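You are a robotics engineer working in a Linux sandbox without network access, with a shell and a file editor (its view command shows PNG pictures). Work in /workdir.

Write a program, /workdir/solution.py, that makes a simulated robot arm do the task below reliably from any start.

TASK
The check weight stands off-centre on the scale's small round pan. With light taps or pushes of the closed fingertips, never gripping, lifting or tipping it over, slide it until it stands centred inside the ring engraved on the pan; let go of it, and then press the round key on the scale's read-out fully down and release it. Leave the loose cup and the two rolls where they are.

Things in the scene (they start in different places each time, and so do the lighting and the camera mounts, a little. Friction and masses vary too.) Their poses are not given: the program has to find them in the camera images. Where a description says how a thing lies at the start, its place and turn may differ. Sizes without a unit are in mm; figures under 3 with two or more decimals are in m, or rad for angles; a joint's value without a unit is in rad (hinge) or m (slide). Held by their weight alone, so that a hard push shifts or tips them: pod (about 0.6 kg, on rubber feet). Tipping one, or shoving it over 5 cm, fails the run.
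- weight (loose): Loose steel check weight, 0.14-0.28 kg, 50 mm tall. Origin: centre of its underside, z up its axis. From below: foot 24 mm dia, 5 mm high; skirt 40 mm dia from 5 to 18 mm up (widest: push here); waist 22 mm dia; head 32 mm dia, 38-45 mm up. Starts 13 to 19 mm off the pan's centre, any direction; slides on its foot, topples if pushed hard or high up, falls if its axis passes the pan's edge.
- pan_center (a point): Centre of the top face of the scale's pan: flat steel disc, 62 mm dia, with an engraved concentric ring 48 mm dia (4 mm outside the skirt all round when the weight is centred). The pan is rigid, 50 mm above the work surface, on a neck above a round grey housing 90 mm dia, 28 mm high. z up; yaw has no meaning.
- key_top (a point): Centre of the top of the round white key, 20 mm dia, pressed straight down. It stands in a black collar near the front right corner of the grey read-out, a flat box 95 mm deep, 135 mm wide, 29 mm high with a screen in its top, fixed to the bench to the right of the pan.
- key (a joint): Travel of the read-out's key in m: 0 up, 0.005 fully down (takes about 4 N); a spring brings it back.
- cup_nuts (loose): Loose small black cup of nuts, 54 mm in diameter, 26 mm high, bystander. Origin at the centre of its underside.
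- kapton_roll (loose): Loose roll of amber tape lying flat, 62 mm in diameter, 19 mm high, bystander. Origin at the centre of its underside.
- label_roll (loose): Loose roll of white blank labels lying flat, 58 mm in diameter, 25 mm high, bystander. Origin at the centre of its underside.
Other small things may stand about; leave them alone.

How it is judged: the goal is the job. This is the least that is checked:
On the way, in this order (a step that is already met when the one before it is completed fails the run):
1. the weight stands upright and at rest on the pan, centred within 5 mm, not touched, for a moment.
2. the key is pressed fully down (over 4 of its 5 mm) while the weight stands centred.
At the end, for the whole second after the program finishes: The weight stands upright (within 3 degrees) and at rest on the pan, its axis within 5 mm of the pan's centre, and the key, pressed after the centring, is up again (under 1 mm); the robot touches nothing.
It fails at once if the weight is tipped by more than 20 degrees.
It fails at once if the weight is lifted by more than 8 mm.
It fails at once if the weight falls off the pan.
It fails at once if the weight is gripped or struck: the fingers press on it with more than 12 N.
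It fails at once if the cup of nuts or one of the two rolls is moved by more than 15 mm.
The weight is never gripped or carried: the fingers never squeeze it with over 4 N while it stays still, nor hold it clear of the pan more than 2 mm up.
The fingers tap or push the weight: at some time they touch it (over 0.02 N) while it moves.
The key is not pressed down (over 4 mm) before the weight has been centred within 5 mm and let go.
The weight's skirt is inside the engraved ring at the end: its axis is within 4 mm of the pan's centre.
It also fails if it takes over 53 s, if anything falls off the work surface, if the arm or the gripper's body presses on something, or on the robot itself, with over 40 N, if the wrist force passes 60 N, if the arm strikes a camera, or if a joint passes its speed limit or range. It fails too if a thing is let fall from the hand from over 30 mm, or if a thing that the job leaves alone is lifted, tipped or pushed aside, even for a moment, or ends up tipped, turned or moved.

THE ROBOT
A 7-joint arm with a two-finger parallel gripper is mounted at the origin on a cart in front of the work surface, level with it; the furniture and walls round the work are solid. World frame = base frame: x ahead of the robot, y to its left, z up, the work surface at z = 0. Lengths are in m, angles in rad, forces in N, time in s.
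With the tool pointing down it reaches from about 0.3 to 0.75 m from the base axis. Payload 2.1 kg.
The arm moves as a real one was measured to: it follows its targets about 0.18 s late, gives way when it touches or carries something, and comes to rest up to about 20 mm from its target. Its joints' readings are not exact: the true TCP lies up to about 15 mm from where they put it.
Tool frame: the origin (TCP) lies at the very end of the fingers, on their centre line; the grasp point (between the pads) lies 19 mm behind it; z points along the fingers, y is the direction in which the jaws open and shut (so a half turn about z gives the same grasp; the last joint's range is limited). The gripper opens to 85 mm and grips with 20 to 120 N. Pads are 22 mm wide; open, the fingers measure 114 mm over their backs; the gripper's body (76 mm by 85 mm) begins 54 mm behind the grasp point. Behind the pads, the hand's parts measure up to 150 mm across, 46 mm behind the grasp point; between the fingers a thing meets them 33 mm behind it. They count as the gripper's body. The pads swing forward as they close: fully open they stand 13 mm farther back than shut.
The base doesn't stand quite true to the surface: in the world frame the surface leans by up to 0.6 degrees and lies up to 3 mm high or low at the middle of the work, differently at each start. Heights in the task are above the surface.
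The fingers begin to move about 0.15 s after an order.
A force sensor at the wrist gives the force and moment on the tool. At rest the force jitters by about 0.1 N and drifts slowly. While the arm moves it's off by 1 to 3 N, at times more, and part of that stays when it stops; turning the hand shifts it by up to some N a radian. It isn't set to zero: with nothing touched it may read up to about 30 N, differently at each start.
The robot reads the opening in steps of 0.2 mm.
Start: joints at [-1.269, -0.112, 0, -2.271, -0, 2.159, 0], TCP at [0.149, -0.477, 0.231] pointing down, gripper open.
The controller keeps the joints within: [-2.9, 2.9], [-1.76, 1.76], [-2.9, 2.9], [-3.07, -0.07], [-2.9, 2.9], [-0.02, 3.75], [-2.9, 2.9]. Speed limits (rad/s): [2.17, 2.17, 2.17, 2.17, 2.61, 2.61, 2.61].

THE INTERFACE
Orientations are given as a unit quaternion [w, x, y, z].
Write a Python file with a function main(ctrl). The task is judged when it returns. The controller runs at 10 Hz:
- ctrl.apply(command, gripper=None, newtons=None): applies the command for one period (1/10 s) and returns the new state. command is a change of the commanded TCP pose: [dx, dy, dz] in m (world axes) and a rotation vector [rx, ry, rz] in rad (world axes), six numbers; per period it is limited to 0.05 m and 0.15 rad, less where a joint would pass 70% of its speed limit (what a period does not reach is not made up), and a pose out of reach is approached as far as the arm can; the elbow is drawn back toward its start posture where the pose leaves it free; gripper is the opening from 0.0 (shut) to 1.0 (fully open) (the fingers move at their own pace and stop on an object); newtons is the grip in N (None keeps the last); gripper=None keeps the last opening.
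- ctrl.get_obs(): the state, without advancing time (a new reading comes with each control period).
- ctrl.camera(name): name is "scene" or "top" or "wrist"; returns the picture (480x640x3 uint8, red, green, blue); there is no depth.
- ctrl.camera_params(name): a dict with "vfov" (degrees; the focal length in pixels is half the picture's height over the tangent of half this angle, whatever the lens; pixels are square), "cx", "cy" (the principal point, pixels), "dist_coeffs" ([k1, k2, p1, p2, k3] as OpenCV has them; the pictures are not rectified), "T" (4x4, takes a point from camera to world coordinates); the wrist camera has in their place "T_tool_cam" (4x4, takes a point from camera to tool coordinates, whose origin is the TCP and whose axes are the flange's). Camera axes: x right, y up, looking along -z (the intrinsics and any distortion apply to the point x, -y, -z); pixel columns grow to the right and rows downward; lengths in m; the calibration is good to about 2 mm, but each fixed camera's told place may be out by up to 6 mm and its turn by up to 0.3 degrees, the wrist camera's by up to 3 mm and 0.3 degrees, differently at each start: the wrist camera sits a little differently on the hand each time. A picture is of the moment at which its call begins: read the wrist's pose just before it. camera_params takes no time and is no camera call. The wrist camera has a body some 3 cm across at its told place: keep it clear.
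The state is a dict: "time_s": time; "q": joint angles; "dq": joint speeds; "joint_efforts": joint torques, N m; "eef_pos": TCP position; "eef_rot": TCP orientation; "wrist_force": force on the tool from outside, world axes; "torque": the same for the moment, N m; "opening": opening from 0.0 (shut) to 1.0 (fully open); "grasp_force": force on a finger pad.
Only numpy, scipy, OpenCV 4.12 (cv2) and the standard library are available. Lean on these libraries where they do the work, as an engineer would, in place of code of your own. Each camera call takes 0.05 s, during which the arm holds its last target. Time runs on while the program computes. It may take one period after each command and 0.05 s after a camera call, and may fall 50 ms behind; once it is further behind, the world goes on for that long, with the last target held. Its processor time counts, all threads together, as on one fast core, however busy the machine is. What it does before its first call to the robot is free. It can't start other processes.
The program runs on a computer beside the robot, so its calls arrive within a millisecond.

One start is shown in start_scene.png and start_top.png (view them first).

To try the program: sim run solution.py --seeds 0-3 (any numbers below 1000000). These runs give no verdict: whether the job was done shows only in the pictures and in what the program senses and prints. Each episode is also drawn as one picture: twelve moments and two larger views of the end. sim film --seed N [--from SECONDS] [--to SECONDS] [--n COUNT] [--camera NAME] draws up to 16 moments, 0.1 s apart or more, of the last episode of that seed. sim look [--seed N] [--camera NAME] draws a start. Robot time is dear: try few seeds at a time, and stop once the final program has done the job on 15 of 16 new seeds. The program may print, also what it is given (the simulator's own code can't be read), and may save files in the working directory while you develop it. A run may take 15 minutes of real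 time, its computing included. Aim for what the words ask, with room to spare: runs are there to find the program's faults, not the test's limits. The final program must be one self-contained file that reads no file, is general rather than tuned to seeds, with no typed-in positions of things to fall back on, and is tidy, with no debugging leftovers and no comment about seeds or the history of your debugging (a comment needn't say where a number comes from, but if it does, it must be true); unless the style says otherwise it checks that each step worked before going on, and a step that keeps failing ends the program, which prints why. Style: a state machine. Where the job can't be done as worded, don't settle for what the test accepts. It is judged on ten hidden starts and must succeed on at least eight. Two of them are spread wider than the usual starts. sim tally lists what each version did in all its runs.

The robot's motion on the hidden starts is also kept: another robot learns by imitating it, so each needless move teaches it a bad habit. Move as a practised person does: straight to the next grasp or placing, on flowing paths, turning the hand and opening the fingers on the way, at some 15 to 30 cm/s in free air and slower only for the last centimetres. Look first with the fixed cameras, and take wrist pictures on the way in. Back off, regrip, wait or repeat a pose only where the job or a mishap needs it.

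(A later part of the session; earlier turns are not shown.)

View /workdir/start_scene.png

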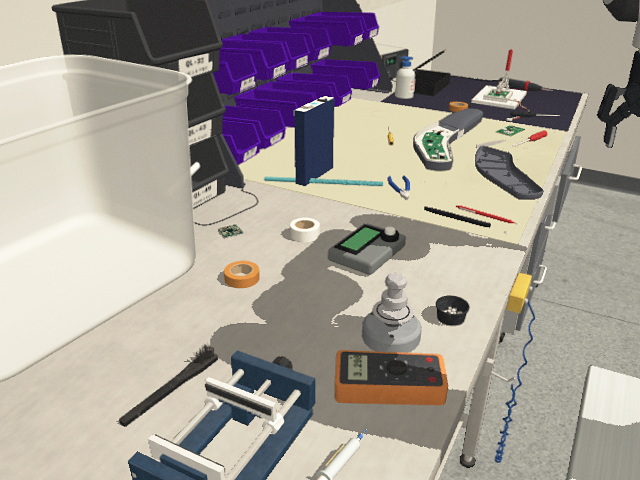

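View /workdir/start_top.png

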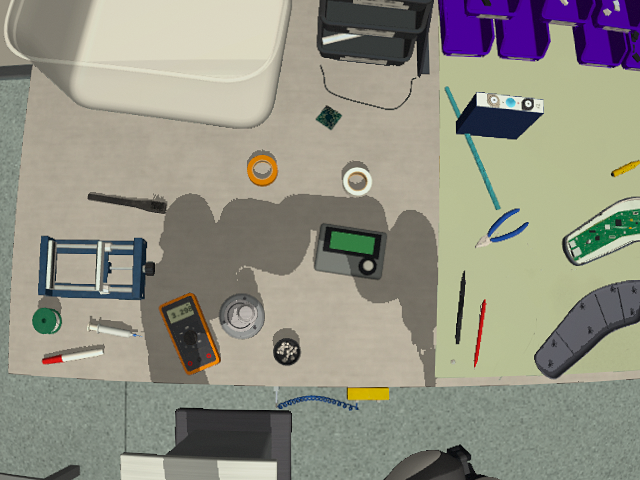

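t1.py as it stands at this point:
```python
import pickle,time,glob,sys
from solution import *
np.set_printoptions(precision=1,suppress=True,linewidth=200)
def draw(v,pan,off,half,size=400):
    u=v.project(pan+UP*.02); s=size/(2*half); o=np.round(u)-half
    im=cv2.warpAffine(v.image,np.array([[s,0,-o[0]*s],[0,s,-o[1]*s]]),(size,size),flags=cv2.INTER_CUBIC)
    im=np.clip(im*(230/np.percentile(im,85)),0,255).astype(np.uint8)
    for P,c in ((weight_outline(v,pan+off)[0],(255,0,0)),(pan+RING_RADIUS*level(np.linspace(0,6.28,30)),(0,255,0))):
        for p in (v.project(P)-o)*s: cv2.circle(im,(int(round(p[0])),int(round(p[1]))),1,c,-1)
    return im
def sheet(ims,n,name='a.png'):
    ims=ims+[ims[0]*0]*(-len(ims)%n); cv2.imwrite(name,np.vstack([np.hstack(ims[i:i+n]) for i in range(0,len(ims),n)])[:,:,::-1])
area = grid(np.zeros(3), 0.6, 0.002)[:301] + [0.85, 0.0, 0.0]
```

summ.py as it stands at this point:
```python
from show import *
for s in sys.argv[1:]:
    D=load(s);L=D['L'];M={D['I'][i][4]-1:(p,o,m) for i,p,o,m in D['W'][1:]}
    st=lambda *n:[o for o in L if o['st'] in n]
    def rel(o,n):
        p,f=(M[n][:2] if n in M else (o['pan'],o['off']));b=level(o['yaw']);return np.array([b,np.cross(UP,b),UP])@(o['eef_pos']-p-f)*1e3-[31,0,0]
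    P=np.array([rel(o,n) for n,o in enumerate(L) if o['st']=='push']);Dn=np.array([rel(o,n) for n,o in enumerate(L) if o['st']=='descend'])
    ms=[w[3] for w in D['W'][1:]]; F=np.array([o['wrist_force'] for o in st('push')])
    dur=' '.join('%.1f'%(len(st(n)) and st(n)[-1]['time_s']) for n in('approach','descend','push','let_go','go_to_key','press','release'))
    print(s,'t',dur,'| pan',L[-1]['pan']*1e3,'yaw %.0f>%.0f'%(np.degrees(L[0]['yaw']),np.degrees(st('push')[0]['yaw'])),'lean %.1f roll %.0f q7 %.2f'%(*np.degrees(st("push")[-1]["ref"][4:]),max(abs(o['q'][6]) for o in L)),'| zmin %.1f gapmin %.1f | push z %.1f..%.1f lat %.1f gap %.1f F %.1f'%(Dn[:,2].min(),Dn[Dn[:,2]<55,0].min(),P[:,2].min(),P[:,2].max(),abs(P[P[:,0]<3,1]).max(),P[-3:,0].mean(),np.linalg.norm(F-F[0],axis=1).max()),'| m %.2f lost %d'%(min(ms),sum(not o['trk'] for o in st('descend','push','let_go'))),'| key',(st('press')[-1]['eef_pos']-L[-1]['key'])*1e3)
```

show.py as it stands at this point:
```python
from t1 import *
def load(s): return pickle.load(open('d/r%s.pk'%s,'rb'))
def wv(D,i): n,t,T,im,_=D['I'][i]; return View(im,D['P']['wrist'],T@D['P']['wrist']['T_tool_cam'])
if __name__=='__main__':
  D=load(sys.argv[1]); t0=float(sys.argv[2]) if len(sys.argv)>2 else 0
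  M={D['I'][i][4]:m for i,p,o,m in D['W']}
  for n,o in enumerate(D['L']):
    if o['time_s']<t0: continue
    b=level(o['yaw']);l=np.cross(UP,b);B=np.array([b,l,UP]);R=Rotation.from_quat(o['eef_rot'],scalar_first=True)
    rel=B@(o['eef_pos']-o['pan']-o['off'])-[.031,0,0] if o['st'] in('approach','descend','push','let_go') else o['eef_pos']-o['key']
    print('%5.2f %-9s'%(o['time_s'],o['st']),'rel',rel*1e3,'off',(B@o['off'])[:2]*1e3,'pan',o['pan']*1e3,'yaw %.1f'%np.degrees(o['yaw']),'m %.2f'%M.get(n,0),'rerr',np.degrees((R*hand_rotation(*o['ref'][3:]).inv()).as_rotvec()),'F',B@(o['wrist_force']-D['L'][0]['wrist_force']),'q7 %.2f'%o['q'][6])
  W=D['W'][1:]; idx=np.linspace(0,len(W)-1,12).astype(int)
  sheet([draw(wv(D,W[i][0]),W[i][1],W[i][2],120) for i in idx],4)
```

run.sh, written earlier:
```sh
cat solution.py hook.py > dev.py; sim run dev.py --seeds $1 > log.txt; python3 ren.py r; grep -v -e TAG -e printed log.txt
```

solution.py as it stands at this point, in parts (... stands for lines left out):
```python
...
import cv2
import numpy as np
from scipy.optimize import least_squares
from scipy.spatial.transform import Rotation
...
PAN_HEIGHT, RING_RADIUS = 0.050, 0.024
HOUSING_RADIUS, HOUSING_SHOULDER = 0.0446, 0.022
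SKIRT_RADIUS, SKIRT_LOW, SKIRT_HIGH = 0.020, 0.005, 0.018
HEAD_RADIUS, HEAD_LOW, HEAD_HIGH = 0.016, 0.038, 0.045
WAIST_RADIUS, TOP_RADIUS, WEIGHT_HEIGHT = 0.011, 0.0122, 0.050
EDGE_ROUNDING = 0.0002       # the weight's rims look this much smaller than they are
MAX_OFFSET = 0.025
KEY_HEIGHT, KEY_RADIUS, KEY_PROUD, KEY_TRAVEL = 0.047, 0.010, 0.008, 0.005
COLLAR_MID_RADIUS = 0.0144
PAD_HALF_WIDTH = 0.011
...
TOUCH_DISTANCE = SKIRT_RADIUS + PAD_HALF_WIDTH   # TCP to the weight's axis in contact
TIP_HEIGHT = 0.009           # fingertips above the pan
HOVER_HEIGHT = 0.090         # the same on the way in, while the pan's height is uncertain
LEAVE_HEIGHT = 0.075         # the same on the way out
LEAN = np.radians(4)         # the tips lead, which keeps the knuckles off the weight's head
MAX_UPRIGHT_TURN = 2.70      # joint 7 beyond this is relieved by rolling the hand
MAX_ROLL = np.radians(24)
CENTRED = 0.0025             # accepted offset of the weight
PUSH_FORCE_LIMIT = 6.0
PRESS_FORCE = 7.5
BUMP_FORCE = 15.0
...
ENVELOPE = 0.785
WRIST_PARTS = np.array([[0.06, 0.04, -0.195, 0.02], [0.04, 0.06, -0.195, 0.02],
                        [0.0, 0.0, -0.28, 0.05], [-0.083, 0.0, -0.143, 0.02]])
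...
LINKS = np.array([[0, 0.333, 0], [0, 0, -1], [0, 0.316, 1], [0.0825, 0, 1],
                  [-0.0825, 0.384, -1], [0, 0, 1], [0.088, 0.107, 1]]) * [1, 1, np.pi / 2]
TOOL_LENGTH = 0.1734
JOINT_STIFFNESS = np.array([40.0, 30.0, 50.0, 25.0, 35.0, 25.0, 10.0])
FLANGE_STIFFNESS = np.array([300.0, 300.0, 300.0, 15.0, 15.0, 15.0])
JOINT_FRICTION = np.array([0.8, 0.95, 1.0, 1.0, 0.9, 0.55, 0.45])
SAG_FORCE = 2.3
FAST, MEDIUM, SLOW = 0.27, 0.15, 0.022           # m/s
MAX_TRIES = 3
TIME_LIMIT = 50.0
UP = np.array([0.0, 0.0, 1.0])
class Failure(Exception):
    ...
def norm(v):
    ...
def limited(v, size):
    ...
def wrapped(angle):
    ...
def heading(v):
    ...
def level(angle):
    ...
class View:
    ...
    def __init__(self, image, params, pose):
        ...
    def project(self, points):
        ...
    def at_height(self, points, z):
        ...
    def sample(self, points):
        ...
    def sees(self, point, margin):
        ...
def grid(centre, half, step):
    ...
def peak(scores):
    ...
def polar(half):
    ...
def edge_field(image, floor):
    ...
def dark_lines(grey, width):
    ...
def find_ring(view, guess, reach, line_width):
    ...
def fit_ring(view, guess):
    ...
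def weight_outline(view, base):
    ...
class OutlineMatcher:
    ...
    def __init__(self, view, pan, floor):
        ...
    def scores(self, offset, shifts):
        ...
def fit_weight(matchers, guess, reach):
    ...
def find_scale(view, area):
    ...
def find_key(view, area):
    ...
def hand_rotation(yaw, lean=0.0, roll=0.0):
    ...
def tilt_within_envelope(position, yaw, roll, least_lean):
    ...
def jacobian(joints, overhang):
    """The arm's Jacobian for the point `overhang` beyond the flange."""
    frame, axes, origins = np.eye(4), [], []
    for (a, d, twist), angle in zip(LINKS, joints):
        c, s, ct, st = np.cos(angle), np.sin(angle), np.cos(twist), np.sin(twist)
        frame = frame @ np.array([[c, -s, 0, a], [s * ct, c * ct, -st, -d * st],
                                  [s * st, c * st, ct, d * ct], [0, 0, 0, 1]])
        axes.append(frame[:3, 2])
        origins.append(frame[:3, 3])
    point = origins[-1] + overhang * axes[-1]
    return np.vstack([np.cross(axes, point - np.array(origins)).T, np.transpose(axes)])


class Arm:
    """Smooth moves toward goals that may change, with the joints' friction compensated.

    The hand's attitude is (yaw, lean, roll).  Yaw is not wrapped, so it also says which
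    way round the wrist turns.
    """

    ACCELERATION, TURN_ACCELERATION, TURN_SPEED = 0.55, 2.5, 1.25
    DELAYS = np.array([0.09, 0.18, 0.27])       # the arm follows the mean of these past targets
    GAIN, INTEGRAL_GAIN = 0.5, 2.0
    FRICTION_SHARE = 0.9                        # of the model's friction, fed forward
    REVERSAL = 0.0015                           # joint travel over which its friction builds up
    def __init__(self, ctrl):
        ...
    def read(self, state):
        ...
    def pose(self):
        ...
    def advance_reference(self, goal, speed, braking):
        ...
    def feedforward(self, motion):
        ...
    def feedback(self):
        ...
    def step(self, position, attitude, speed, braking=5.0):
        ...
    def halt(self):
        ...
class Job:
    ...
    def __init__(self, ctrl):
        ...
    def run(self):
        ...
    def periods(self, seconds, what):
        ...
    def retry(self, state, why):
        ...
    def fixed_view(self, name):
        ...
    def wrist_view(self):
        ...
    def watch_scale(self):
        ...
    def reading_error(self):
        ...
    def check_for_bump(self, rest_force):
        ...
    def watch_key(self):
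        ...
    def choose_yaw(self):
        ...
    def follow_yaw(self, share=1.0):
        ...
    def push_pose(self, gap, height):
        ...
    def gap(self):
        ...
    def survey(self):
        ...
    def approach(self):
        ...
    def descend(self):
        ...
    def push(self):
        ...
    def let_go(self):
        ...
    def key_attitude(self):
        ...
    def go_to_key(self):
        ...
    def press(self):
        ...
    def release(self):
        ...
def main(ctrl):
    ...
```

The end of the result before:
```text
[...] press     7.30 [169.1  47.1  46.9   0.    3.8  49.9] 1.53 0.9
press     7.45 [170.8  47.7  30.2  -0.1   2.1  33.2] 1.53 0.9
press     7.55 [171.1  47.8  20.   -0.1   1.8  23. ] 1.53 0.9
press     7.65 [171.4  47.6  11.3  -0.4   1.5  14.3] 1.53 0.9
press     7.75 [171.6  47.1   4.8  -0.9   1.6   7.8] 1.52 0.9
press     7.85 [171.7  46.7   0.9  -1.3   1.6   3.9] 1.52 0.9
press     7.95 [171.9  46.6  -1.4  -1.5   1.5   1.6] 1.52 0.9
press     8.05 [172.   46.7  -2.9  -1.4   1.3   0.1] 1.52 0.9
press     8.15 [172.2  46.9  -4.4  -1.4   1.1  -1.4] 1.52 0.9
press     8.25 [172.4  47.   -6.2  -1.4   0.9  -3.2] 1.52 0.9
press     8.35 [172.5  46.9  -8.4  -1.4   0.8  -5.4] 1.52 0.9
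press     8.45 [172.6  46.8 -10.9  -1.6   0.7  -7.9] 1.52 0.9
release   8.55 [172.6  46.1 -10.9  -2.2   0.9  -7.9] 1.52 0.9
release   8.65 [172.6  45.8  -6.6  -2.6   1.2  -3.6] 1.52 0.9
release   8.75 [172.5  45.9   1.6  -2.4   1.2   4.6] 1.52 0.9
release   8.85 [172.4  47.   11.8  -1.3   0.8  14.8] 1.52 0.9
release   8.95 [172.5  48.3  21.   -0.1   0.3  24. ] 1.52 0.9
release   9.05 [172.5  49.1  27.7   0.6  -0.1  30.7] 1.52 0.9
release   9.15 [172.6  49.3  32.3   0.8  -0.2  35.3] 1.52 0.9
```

```bash
cd /workdir; sed -i 's/GAIN, INTEGRAL_GAIN = 0.5, 2.0/GAIN, INTEGRAL_GAIN = 0.8, 2.0/; s/REVERSAL = 0.0015  /REVERSAL = 0.003   /' solution.py
mkdir -p lk; for s in $(seq 100 159); do f=$(sim look --seed $s --camera top | awk '{print $2}'); mv $f lk/$s.png; done
cat > t4.py <<'E'
from t1 import *
import solution
Fs=[pickle.load(open('d/f%d.pk'%i,'rb'))['top_p'] for i in range(12)]
T=np.eye(4);T[:3,3]=np.mean([f['T'][:3,3] for f in Fs],0);T[:3,:3]=Rotation.from_matrix([f['T'][:3,:3] for f in Fs]).mean().as_matrix()
ims=[]
for f in sorted(glob.glob('lk/*.png'))+['start_top.png']:
    v=View(cv2.imread(f)[:,:,::-1].copy(),Fs[0],T);q,pan=find_scale(v,area);k,c=find_key(v,area);off,m=fit_weight([OutlineMatcher(v,pan,3.)],np.zeros(3),.021)
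    print(f,'%.4f %.2f %.2f'%(q,c,m),pan[:2]*1e3,k[:2]*1e3,'%.1f turn %.0f'%(norm(off)*1e3,np.degrees(wrapped(heading(off)-heading(pan)))))
    a=draw(v,pan,off,30,128);b=cv2.resize(cv2.getRectSubPix(v.image,(32,64),tuple(map(float,v.project(k)))),(64,128));ims.append(np.hstack([a,b]))
sheet(ims,8)
E
python3 t4.py
```

View /workdir/a.png

```text
lk/100.png 0.0144 0.45 0.32 [ 641. -124.] [ 381. -368.] 11.5 turn 17
lk/101.png 0.0168 0.57 0.37 [558. -57.] [ 529. -298.] 15.7 turn -153
lk/102.png 0.0202 0.53 0.23 [545. -63.] [ 474. -337.] 22.3 turn 106
lk/103.png 0.0172 0.53 0.28 [ 489. -101.] [ 436.7 -289.3] 13.5 turn -28
lk/104.png 0.0170 0.57 0.39 [573.  14.] [ 503. -274.] 13.6 turn 38
lk/105.png 0.0206 0.49 0.39 [637. -54.] [ 593. -328.] 15.3 turn -161
lk/106.png 0.0157 0.69 0.29 [595.   2.] [ 410. -274.] 12.8 turn -179
lk/107.png 0.0160 0.61 0.28 [ 600. -157.] [ 355. -402.] 16.1 turn -56
lk/108.png 0.0182 0.63 0.35 [700. -87.] [ 584.7 -281.3] 17.1 turn 139
lk/109.png 0.0170 0.49 0.42 [525. -75.] [ 428.7 -394.7] 13.9 turn 138
lk/110.png 0.0156 0.69 0.25 [ 541. -156.] [ 368. -378.] 15.1 turn -176
lk/111.png 0.0121 0.66 0.26 [ 596. -200.] [ 438. -352.] 14.4 turn -93
lk/112.png 0.0163 0.67 0.33 [ 500. -132.] [ 374. -293.] 19.3 turn 24
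lk/113.png 0.0197 0.44 0.35 [ 601. -195.] [ 492. -389.] 17.4 turn -135
lk/114.png 0.0202 0.55 0.32 [ 656. -160.] [ 604. -336.] 13.6 turn -93
lk/115.png 0.0192 0.58 0.37 [ 686. -108.] [ 350. -330.] 18.2 turn -45
lk/116.png 0.0164 0.47 0.40 [531. -23.] [ 467.3 -337.3] 14.6 turn -24
lk/117.png 0.0140 0.65 0.29 [ 687. -153.] [ 582. -313.] 15.7 turn 151
lk/118.png 0.0152 0.58 0.37 [650. -22.] [ 464. -260.] 13.5 turn 98
lk/119.png 0.0171 0.49 0.39 [530. -67.] [ 602. -321.] 12.5 turn 76
lk/120.png 0.0189 0.42 0.35 [ 591. -206.] [ 432.7 -361.3] 15.0 turn -111
lk/121.png 0.0153 0.58 0.34 [548. -73.] [ 564. -332.] 14.3 turn -146
lk/122.png 0.0189 0.50 0.39 [706. -90.] [ 489. -356.] 11.9 turn 85
lk/123.png 0.0109 0.55 0.23 [716. -44.] [ 600. -281.] 17.3 turn 60
lk/124.png 0.0174 0.53 0.30 [ 650. -103.] [ 409. -286.] 12.4 turn -85
lk/125.png 0.0155 0.45 0.39 [ 685. -133.] [ 391.3 -431.3] 15.7 turn 74
lk/126.png 0.0158 0.61 0.34 [537.  34.] [ 413.3 -312.7] 16.4 turn 6
lk/127.png 0.0191 0.54 0.37 [ 458. -101.] [ 455. -306.] 14.9 turn -23
lk/128.png 0.0162 0.61 0.37 [534. -81.] [ 392.7 -257.3] 17.5 turn 154
lk/129.png 0.0171 0.58 0.27 [ 532. -127.] [ 404. -400.] 15.9 turn -37
lk/130.png 0.0166 0.55 0.34 [ 530. -118.] [ 608. -390.] 12.1 turn 170
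lk/131.png 0.0138 0.59 0.32 [ 658. -168.] [ 415. -318.] 16.4 turn 55
lk/132.png 0.0104 0.65 0.32 [579. -20.] [ 636. -316.] 13.7 turn -56
lk/133.png 0.0159 0.59 0.32 [676. -17.] [ 422.7 -308.7] 15.8 turn -140
lk/134.png 0.0197 0.39 0.37 [ 510. -105.] [ 354. -407.] 15.6 turn -75
lk/135.png 0.0149 0.61 0.32 [629. -17.] [ 439.3 -319.3] 15.8 turn 3
lk/136.png 0.0209 0.42 0.36 [561. -85.] [ 418. -316.] 12.6 turn 146
lk/137.png 0.0182 0.51 0.46 [ 537. -104.] [ 563. -325.] 12.8 turn -129
lk/138.png 0.0168 0.48 0.40 [652. -25.] [ 512. -289.] 13.9 turn -33
lk/139.png 0.0153 0.61 0.38 [598. -92.] [ 358. -238.] 13.6 turn 50
lk/140.png 0.0117 0.67 0.32 [ 612. -113.] [ 550. -340.] 15.3 turn 88
lk/141.png 0.0107 0.62 0.33 [525. -28.] [ 482. -342.] 14.9 turn 57
lk/142.png 0.0156 0.55 0.36 [ 477. -179.] [ 466. -373.] 16.0 turn -10
lk/143.png 0.0151 0.52 0.38 [624. -17.] [ 473.3 -337.3] 15.3 turn -138
lk/144.png 0.0152 0.48 0.36 [683. -14.] [ 510. -370.] 14.3 turn 48
lk/145.png 0.0157 0.56 0.42 [611.  -9.] [ 359. -318.] 11.1 turn 73
lk/146.png 0.0117 0.46 0.19 [ 498. -112.] [ 428. -422.] 12.3 turn 146
lk/147.png 0.0164 0.53 0.40 [533. -46.] [ 485. -274.] 14.1 turn -145
lk/148.png 0.0149 0.60 0.40 [550. -77.] [ 608. -372.] 14.7 turn -127
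lk/149.png 0.0173 0.63 0.33 [ 430. -173.] [ 416. -402.] 15.2 turn -67
lk/150.png 0.0171 0.55 0.39 [526.   6.] [ 413. -390.] 15.7 turn 111
lk/151.png 0.0115 0.55 0.21 [ 686. -179.] [ 623. -370.] 13.7 turn -97
lk/152.png 0.0172 0.52 0.44 [ 521. -203.] [ 394.7 -372.7] 14.9 turn -153
lk/153.png 0.0166 0.46 0.40 [700. -84.] [ 473. -384.] 16.8 turn -61
lk/154.png 0.0116 0.68 0.39 [587.  15.] [ 422. -318.] 12.8 turn 91
lk/155.png 0.0169 0.44 0.42 [522. -49.] [ 389. -281.] 16.7 turn -133
lk/156.png 0.0145 0.61 0.32 [ 575. -265.] [ 459. -406.] 17.0 turn 47
lk/157.png 0.0127 0.67 0.34 [578.  45.] [ 534.7 -307.3] 14.2 turn 53
lk/158.png 0.0167 0.48 0.41 [666. -63.] [ 438. -291.] 13.2 turn -154
lk/159.png 0.0234 0.48 0.30 [493. -98.] [ 482. -367.] 13.2 turn 119
start_top.png 0.0160 0.61 0.25 [438. -67.] [ 531. -312.] 14.7 turn -70
```

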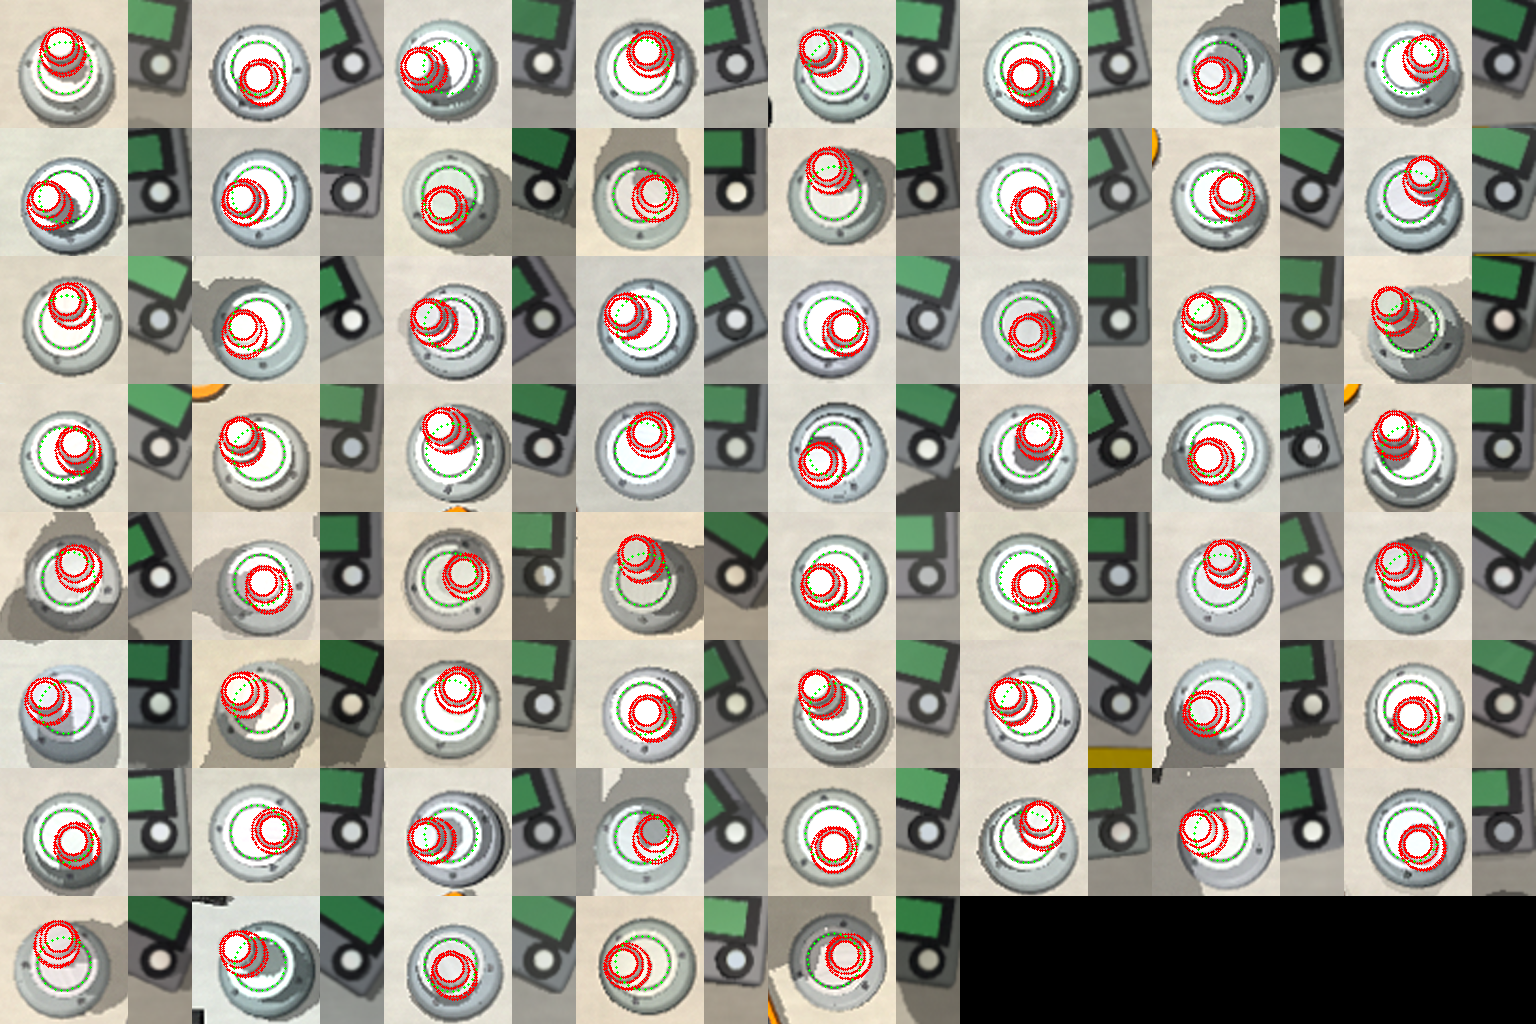

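```bash
cd /workdir; for s in 106 130 123 144; do sh run.sh $s; done; python3 summ.py 106 130 123 144; python3 show.py 123 2.5 | cut -c1-200; python3 show.py 106 >/dev/null
```

View /workdir/a.png

```text
seed 106: ran (11.89 s, 0.19 s of it while the program computed)
  peaks (forces smoothed over 0.04 s; joint_speed as a share of its limit): {'wrist_N': 13.66, 'joint_speed': 0.65}
    weight is 0.4 mm off centre
    key went down about 6 mm under 11.8 N
    done
seed 106 drawn, picture: /workdir/pics/film_33_106.png
1 run
seed 130: ran (12.4 s, 0.15 s of it while the program computed)
  peaks (forces smoothed over 0.04 s; joint_speed as a share of its limit): {'wrist_N': 9.77, 'joint_speed': 0.47}
    weight is 0.4 mm off centre
    key went down about 6 mm under 9.3 N
    done
seed 130 drawn, picture: /workdir/pics/film_34_130.png
1 run
seed 123: ran (12.16 s, 0.16 s of it while the program computed)
  peaks (forces smoothed over 0.04 s; joint_speed as a share of its limit): {'wrist_N': 11.68, 'joint_speed': 0.34}
    weight is 1.6 mm off centre
    key went down about 7 mm under 10.3 N
    done
seed 123 drawn, picture: /workdir/pics/film_35_123.png
1 run
seed 144: ran (13.12 s, 0.17 s of it while the program computed)
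  peaks (forces smoothed over 0.04 s; joint_speed as a share of its limit): {'wrist_N': 9.21, 'joint_speed': 0.34}
    weight is 0.4 mm off centre
    key went down about 7 mm under 8.5 N
    done
seed 144 drawn, picture: /workdir/pics/film_36_144.png
1 run
106 t 2.6 3.6 5.4 6.5 7.9 9.9 10.6 | pan [608.1 -25.4  59. ] yaw -178>-180 lean 4.0 roll -15 q7 2.77 | zmin 13.2 gapmin 14.1 | push z 9.0..14.2 lat 1.9 gap -0.0 F 0.8 | m 0.50 lost 0 | key [-0.2  1.7 -6.5]
130 t 3.4 5.0 6.4 7.3 8.7 10.5 11.1 | pan [ 520.3 -143.1   60.9] yaw 151>148 lean 4.0 roll 4 q7 2.87 | zmin 9.5 gapmin 7.9 | push z 7.2..14.3 lat 1.5 gap -1.7 F 0.9 | m 0.49 lost 0 | key [ 0.1 -0.9 -2.2]
123 t 3.2 4.4 5.9 6.8 8.2 10.2 10.9 | pan [706.7 -51.4  65.1] yaw 57>61 lean 0.6 roll -11 q7 1.48 | zmin 12.3 gapmin 13.3 | push z 9.6..17.2 lat 1.6 gap -0.1 F 0.9 | m 0.41 lost 0 | key [-1.1  0.5 -6.7]
144 t 3.3 5.1 6.6 7.5 9.4 11.2 11.8 | pan [696.3 -33.7  61.8] yaw 45>49 lean 0.6 roll -7 q7 1.56 | zmin 12.8 gapmin 10.8 | push z 7.6..13.1 lat 1.5 gap 1.2 F 1.9 | m 0.37 lost 0 | key [-1.  -0.6 -3.7]
 2.56 approach  rel [-211.5   75.6  120. ] off [17.1  0. ] pan [703. -37.  50.] yaw 57.4 m 0.00 rerr [-0.4  0.2 -1.8] F [-2.  -0.9  1.4] q7 -1.06
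 2.66 approach  rel [-184.6   68.5  115.9] off [17.1  0. ] pan [703. -37.  50.] yaw 57.4 m 0.00 rerr [-0.1 -0.  -0.6] F [-3.8 -1.5  1. ] q7 -1.04
 2.76 approach  rel [-157.5   60.   113.3] off [17.1  0. ] pan [703. -37.  50.] yaw 57.4 m 0.00 rerr [ 0.2 -0.3  0. ] F [-2.5 -0.4 -0.6] q7 -1.00
 2.86 approach  rel [-130.9   51.8  111.5] off [17.1  0. ] pan [703. -37.  50.] yaw 57.4 m 0.00 rerr [ 0.3 -0.2  0.3] F [-2.1 -1.5 -1.2] q7 -0.94
 2.96 approach  rel [-105.3   44.   109.4] off [17.1  0. ] pan [703. -37.  50.] yaw 57.4 m 0.00 rerr [ 0.3 -0.1  0.4] F [-1.5 -1.1 -0.6] q7 -0.89
 3.06 approach  rel [-80.4  36.5 106.3] off [17.1  0. ] pan [703. -37.  50.] yaw 57.4 m 0.00 rerr [ 0.2 -0.1  0.4] F [-2.1  0.5 -0.6] q7 -0.85
 3.16 approach  rel [-56.5  29.2 102.3] off [17.1  0. ] pan [703. -37.  50.] yaw 57.4 m 0.00 rerr [ 0.3 -0.1  0.4] F [-1.5 -0.5  1.3] q7 -0.82
 3.31 descend   rel [-15.   27.   80.2] off [17.4 -0. ] pan [706.5 -50.9  65.7] yaw 62.0 m 0.49 rerr [ 0.5 -0.5 -0.9] F [-1.7 -1.2  0.5] q7 -0.79
 3.46 descend   rel [ 2.1 18.8 75.4] off [17.5 -0.1] pan [706.9 -51.1  66. ] yaw 61.6 m 0.46 rerr [ 0.9 -0.9 -2.2] F [-2.   0.  -0.8] q7 -0.79
 3.61 descend   rel [ 9.3 11.  75.3] off [17.4  0. ] pan [707.1 -51.2  65.9] yaw 61.8 m 0.48 rerr [ 0.5 -0.5 -1.4] F [-2.1  0.1 -0.2] q7 -0.82
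 3.76 descend   rel [12.   3.8 77.7] off [17.6  0.1] pan [707.2 -51.5  65.9] yaw 62.1 m 0.52 rerr [ 0.  -0.4 -0.8] F [-2.6 -0.8  0.9] q7 -0.84
 3.91 descend   rel [13.8  0.  72.9] off [17.6  0. ] pan [707.2 -51.7  65.5] yaw 62.2 m 0.47 rerr [-0.  -0.5 -0.7] F [-2.  -1.6  0.9] q7 -0.84
 4.06 descend   rel [15.4  0.7 52.6] off [17.4 -0. ] pan [707.1 -51.6  65.4] yaw 62.1 m 0.49 rerr [-0.2 -0.1 -0.3] F [-2.8 -0.3 -0.3] q7 -0.84
 4.21 descend   rel [16.7  1.8 26.8] off [17.4 -0. ] pan [707.  -51.   65.9] yaw 62.0 m 0.46 rerr [ 0.9 -0.3  0.1] F [-1.5 -0.5 -1.2] q7 -0.84
 4.36 descend   rel [13.7  2.7 12.4] off [17.4 -0.1] pan [707.  -50.4  66.2] yaw 61.4 m 0.44 rerr [0.6 0.4 0.5] F [-2.9 -0.3 -1.2] q7 -0.84
 4.51 push      rel [12.5 -1.7 13.3] off [17.5 -0. ] pan [706.9 -50.   66.2] yaw 61.4 m 0.41 rerr [-0.7 -1.2  0.6] F [-2.9 -0.4 -0.2] q7 -0.84
 4.66 push      rel [12.9 -3.6 17.1] off [17.5 -0. ] pan [706.8 -50.1  66.1] yaw 61.4 m 0.44 rerr [-0.3 -1.4  0.2] F [-2.2 -1.  -0.1] q7 -0.85
 4.81 push      rel [10.1 -3.  17.1] off [17.3  0.1] pan [706.8 -50.3  66. ] yaw 61.5 m 0.45 rerr [ 0.2 -0.8 -0.2] F [-2.5 -0.9 -0.4] q7 -0.87
 4.96 push      rel [ 6.4 -1.7 14.1] off [17.2  0.2] pan [706.8 -50.4  65.9] yaw 61.7 m 0.45 rerr [ 0.4 -0.3 -0.3] F [-2.7 -0.7  0.1] q7 -0.88
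 5.11 push      rel [ 1.4  1.2 10.1] off [17.5 -0.1] pan [706.7 -50.3  65.7] yaw 61.6 m 0.43 rerr [0.3 0.3 0.1] F [-2.7 -0.7 -1. ] q7 -0.89
 5.26 push      rel [-2.3  1.2  9.7] off [17.4  0.1] pan [706.7 -50.2  65.8] yaw 61.7 m 0.46 rerr [0.2 0.4 0.1] F [-2.7 -0.4 -0.5] q7 -0.90
 5.41 push      rel [-2.8  0.1 11.8] off [15.2 -0.3] pan [706.6 -50.2  65.9] yaw 61.2 m 0.41 rerr [0.2 0.  0.3] F [-2.6 -0.9 -0.4] q7 -0.90
 5.56 push      rel [-4.3 -1.4 13.6] off [12.4 -0.4] pan [706.5 -50.2  65.7] yaw 60.5 m 0.41 rerr [ 0.2 -0.3  0.5] F [-2.4 -1.  -0.1] q7 -0.90
 5.71 push      rel [-6.2 -0.  12.6] off [ 8.5 -1. ] pan [706.4 -50.2  65.4] yaw 57.6 m 0.43 rerr [-0.1 -0.2  2.4] F [-2.4 -0.7  0.1] q7 -0.90
 5.86 push      rel [-1.9  0.3 12.1] off [ 2.1 -1.5] pan [706.4 -50.   64.9] yaw 57.6 m 0.45 rerr [-0.5 -0.1  1.8] F [-2.6 -0.6  0.1] q7 -0.88
 6.01 let_go    rel [ 2.4  3.2 11.6] off [ 0.4 -1.7] pan [706.4 -49.9  64.8] yaw 57.6 m 0.49 rerr [-0.4 -0.   0.8] F [-2.6 -0.9 -0.7] q7 -0.86
 6.16 let_go    rel [ 6.9  3.8 15.1] off [ 0.4 -1.7] pan [706.5 -49.9  65. ] yaw 57.6 m 0.46 rerr [ 0.1  0.1 -0.6] F [-2.1 -0.9 -0.5] q7 -0.84
 6.31 let_go    rel [11.2  1.1 21.1] off [ 0.1 -1.6] pan [706.5 -50.1  65.2] yaw 57.6 m 0.50 rerr [ 0.3 -0.1 -1. ] F [-2.2 -0.8  0.1] q7 -0.84
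 6.46 let_go    rel [12.9 -2.1 29. ] off [ 0.1 -1.6] pan [706.6 -50.3  65. ] yaw 57.6 m 0.52 rerr [ 0.1 -0.3 -0.8] F [-2.5 -1.4 -0.7] q7 -0.85
 6.61 let_go    rel [13.6 -3.2 44.6] off [ 0.1 -1.6] pan [706.6 -50.5  65.2] yaw 57.6 m 0.52 rerr [-0.1 -0.1  0. ] F [-1.8 -1.7  0.1] q7 -0.87
 6.76 let_go    rel [13.7 -1.8 65.6] off [ 0.1 -1.6] pan [706.7 -50.9  65.3] yaw 57.6 m 0.50 rerr [-0.   0.   0.2] F [-3.3 -0.8  0.8] q7 -0.88
 6.91 go_to_key rel [134.6 278.4  84.3] off [ 0.1 -1.6] pan [706.7 -51.4  65.1] yaw 57.6 m 0.47 rerr [ 0.2 -0.1 -0.1] F [-2.5 -0.5 -0.1] q7 -0.89
 7.01 go_to_key rel [133.3 276.5  87.4] off [ 0.1 -1.6] pan [706.7 -51.4  65.1] yaw 57.6 m 0.00 rerr [ 0.2 -0.2 -0.2] F [-0.8 -0.2  1. ] q7 -0.89
 7.11 go_to_key rel [127.4 265.2  84.5] off [ 0.1 -1.6] pan [706.7 -51.4  65.1] yaw 57.6 m 0.00 rerr [-0.1 -0.  -0.1] F [-1.6  0.3  0.3] q7 -0.91
 7.21 go_to_key rel [119.1 243.1  79.7] off [ 0.1 -1.6] pan [706.7 -51.4  65.1] yaw 57.6 m 0.00 rerr [-0.4  0.2 -0. ] F [-0.4  0.8 -1.4] q7 -0.94
 7.31 go_to_key rel [109.2 215.1  76.9] off [ 0.1 -1.6] pan [706.7 -51.4  65.1] yaw 57.6 m 0.00 rerr [-0.4  0.3 -0.1] F [-2.7  0.1  0.1] q7 -0.98
 7.41 go_to_key rel [ 97.6 186.1  77.6] off [ 0.1 -1.6] pan [706.7 -51.4  65.1] yaw 57.6 m 0.00 rerr [-0.2  0.2 -0.3] F [-1.  -0.7 -1.5] q7 -1.04
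 7.51 go_to_key rel [ 84.9 160.4  80.5] off [ 0.1 -1.6] pan [706.7 -51.4  65.1] yaw 57.6 m 0.00 rerr [-0.9 -1.  -0.4] F [-2.2 -0.8  0.6] q7 -1.08
 7.61 go_to_key rel [ 70.8 139.5  82.2] off [ 0.1 -1.6] pan [706.7 -51.4  65.1] yaw 57.6 m 0.00 rerr [-2.1 -2.8 -0.3] F [-4.4  0.1  0.2] q7 -1.13
 7.71 go_to_key rel [ 57.8 121.   81.6] off [ 0.1 -1.6] pan [706.7 -51.4  65.1] yaw 57.6 m 0.00 rerr [-3.  -4.1 -0.2] F [-0.9 -1.5 -0.5] q7 -1.19
 7.81 go_to_key rel [ 43.5 101.6  79.6] off [ 0.1 -1.6] pan [706.7 -51.4  65.1] yaw 57.6 m 0.00 rerr [-2.6 -3.3 -0.1] F [-1.7  0.  -0.2] q7 -1.26
 7.91 go_to_key rel [31.5 78.6 78.8] off [ 0.1 -1.6] pan [706.7 -51.4  65.1] yaw 57.6 m 0.00 rerr [-1.6 -1.9 -0.1] F [-2.1 -0.6 -0.2] q7 -1.32
 8.01 go_to_key rel [22.2 53.1 78.3] off [ 0.1 -1.6] pan [706.7 -51.4  65.1] yaw 57.6 m 0.00 rerr [-1.1 -1.1 -0.2] F [-3.6 -0.3  0.4] q7 -1.37
 8.16 go_to_key rel [12.2 23.9 76.8] off [ 0.1 -1.6] pan [706.7 -51.4  65.1] yaw 57.6 m 0.00 rerr [-0.6 -0.4 -0.5] F [-2.7 -1.6 -0.4] q7 -1.42
 8.31 press     rel [ 4.4 11.6 75.7] off [ 0.1 -1.6] pan [706.7 -51.4  65.1] yaw 57.6 m 0.00 rerr [-0.3 -0.1 -0.4] F [-3.3 -0.5  0.6] q7 -1.45
 8.46 press     rel [ 1.5  6.6 70.7] off [ 0.1 -1.6] pan [706.7 -51.4  65.1] yaw 57.6 m 0.00 rerr [-0.1  0.1 -0.1] F [-3.3 -1.4  0.4] q7 -1.47
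 8.61 press     rel [ 0.3  0.5 54.8] off [ 0.1 -1.6] pan [706.7 -51.4  65.1] yaw 57.6 m 0.00 rerr [-0.1  0.   0. ] F [-3.  -0.7  0.2] q7 -1.48
 8.76 press     rel [-0.1 -1.8 31.6] off [ 0.1 -1.6] pan [706.7 -51.4  65.1] yaw 57.6 m 0.00 rerr [-0.2 -0.  -0.1] F [-2.5 -0.8 -0.7] q7 -1.48
 8.86 press     rel [-0.7 -1.7 17.5] off [ 0.1 -1.6] pan [706.7 -51.4  65.1] yaw 57.6 m 0.00 rerr [-0.2  0.1 -0.2] F [-1.5 -0.3 -1. ] q7 -1.48
 8.96 press     rel [-1.6 -1.4  8.4] off [ 0.1 -1.6] pan [706.7 -51.4  65.1] yaw 57.6 m 0.00 rerr [-0.1  0.3 -0.2] F [-2.7 -1.1 -0.9] q7 -1.48
 9.06 press     rel [-1.7 -1.4  5.4] off [ 0.1 -1.6] pan [706.7 -51.4  65.1] yaw 57.6 m 0.00 rerr [-0.1  0.3 -0.2] F [-2.2 -0.9 -0.7] q7 -1.48
 9.16 press     rel [-1.  -1.7  5.6] off [ 0.1 -1.6] pan [706.7 -51.4  65.1] yaw 57.6 m 0.00 rerr [-0.2  0.2 -0.1] F [-2.8 -1.  -0.3] q7 -1.48
 9.26 press     rel [-0.3 -1.7  5.9] off [ 0.1 -1.6] pan [706.7 -51.4  65.1] yaw 57.6 m 0.00 rerr [-0.2  0.  -0.1] F [-2.4 -0.6 -0.3] q7 -1.48
 9.36 press     rel [ 0.  -1.1  5.6] off [ 0.1 -1.6] pan [706.7 -51.4  65.1] yaw 57.6 m 0.00 rerr [-0.2 -0.  -0.1] F [-2.7 -0.8  0.4] q7 -1.48
 9.46 press     rel [-0.4 -0.2  3.7] off [ 0.1 -1.6] pan [706.7 -51.4  65.1] yaw 57.6 m 0.00 rerr [-0.2  0.  -0. ] F [-2.5 -1.1 -0.4] q7 -1.48
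 9.56 press     rel [-1.1  0.4  0.2] off [ 0.1 -1.6] pan [706.7 -51.4  65.1] yaw 57.6 m 0.00 rerr [-0.1  0.1 -0. ] F [-2.5 -0.8  0.1] q7 -1.48
 9.66 press     rel [-1.2  0.5 -3.6] off [ 0.1 -1.6] pan [706.7 -51.4  65.1] yaw 57.6 m 0.00 rerr [-0.1  0.1 -0. ] F [-2.5 -0.7  2.5] q7 -1.48
 9.76 press     rel [-1.1  0.5 -5.5] off [ 0.1 -1.6] pan [706.7 -51.4  65.1] yaw 57.6 m 0.00 rerr [-0.1  0.1 -0. ] F [-2.5  0.   2.6] q7 -1.48
 9.86 press     rel [-1.1  0.5 -5.6] off [ 0.1 -1.6] pan [706.7 -51.4  65.1] yaw 57.6 m 0.00 rerr [-0.1  0.1 -0. ] F [-2.6  0.2  3.3] q7 -1.48
 9.96 press     rel [-1.1  0.5 -5.8] off [ 0.1 -1.6] pan [706.7 -51.4  65.1] yaw 57.6 m 0.00 rerr [-0.1  0.1 -0. ] F [-2.7  0.3  3.8] q7 -1.48
10.06 press     rel [-1.1  0.5 -6.7] off [ 0.1 -1.6] pan [706.7 -51.4  65.1] yaw 57.6 m 0.00 rerr [-0.1  0.1 -0. ] F [-3.2  3.6 10.2] q7 -1.48
10.16 press     rel [-1.1  0.5 -6.7] off [ 0.1 -1.6] pan [706.7 -51.4  65.1] yaw 57.6 m 0.00 rerr [-0.1  0.1 -0. ] F [-3.1  3.2 10.6] q7 -1.48
10.26 release   rel [-1.1  0.5 -6.7] off [ 0.1 -1.6] pan [706.7 -51.4  65.1] yaw 57.6 m 0.00 rerr [-0.1  0.1 -0. ] F [-3.3  3.  10.8] q7 -1.48
10.36 release   rel [-1.   0.5 -5.4] off [ 0.1 -1.6] pan [706.7 -51.4  65.1] yaw 57.6 m 0.00 rerr [-0.1  0.  -0.1] F [-2.7  1.   2.2] q7 -1.48
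10.46 release   rel [-1.1  0.5 -0.2] off [ 0.1 -1.6] pan [706.7 -51.4  65.1] yaw 57.6 m 0.00 rerr [-0.   0.  -0.1] F [-2.2 -1.   0. ] q7 -1.48
10.56 release   rel [-0.3  0.3  9.1] off [ 0.1 -1.6] pan [706.7 -51.4  65.1] yaw 57.6 m 0.00 rerr [-0.1 -0.  -0.1] F [-2.5 -0.8  0.3] q7 -1.48
10.66 release   rel [ 1.4 -0.4 21.8] off [ 0.1 -1.6] pan [706.7 -51.4  65.1] yaw 57.6 m 0.00 rerr [-0.1 -0.1 -0.1] F [-1.4 -1.1 -0.1] q7 -1.48
10.76 release   rel [ 2.9 -0.8 33.6] off [ 0.1 -1.6] pan [706.7 -51.4  65.1] yaw 57.6 m 0.00 rerr [-0.1 -0.2 -0. ] F [-2.3 -1.   0.9] q7 -1.48
10.86 release   rel [ 3.  -0.8 40.8] off [ 0.1 -1.6] pan [706.7 -51.4  65.1] yaw 57.6 m 0.00 rerr [-0.1 -0.3 -0. ] F [-3.4 -0.8  1. ] q7 -1.48
```

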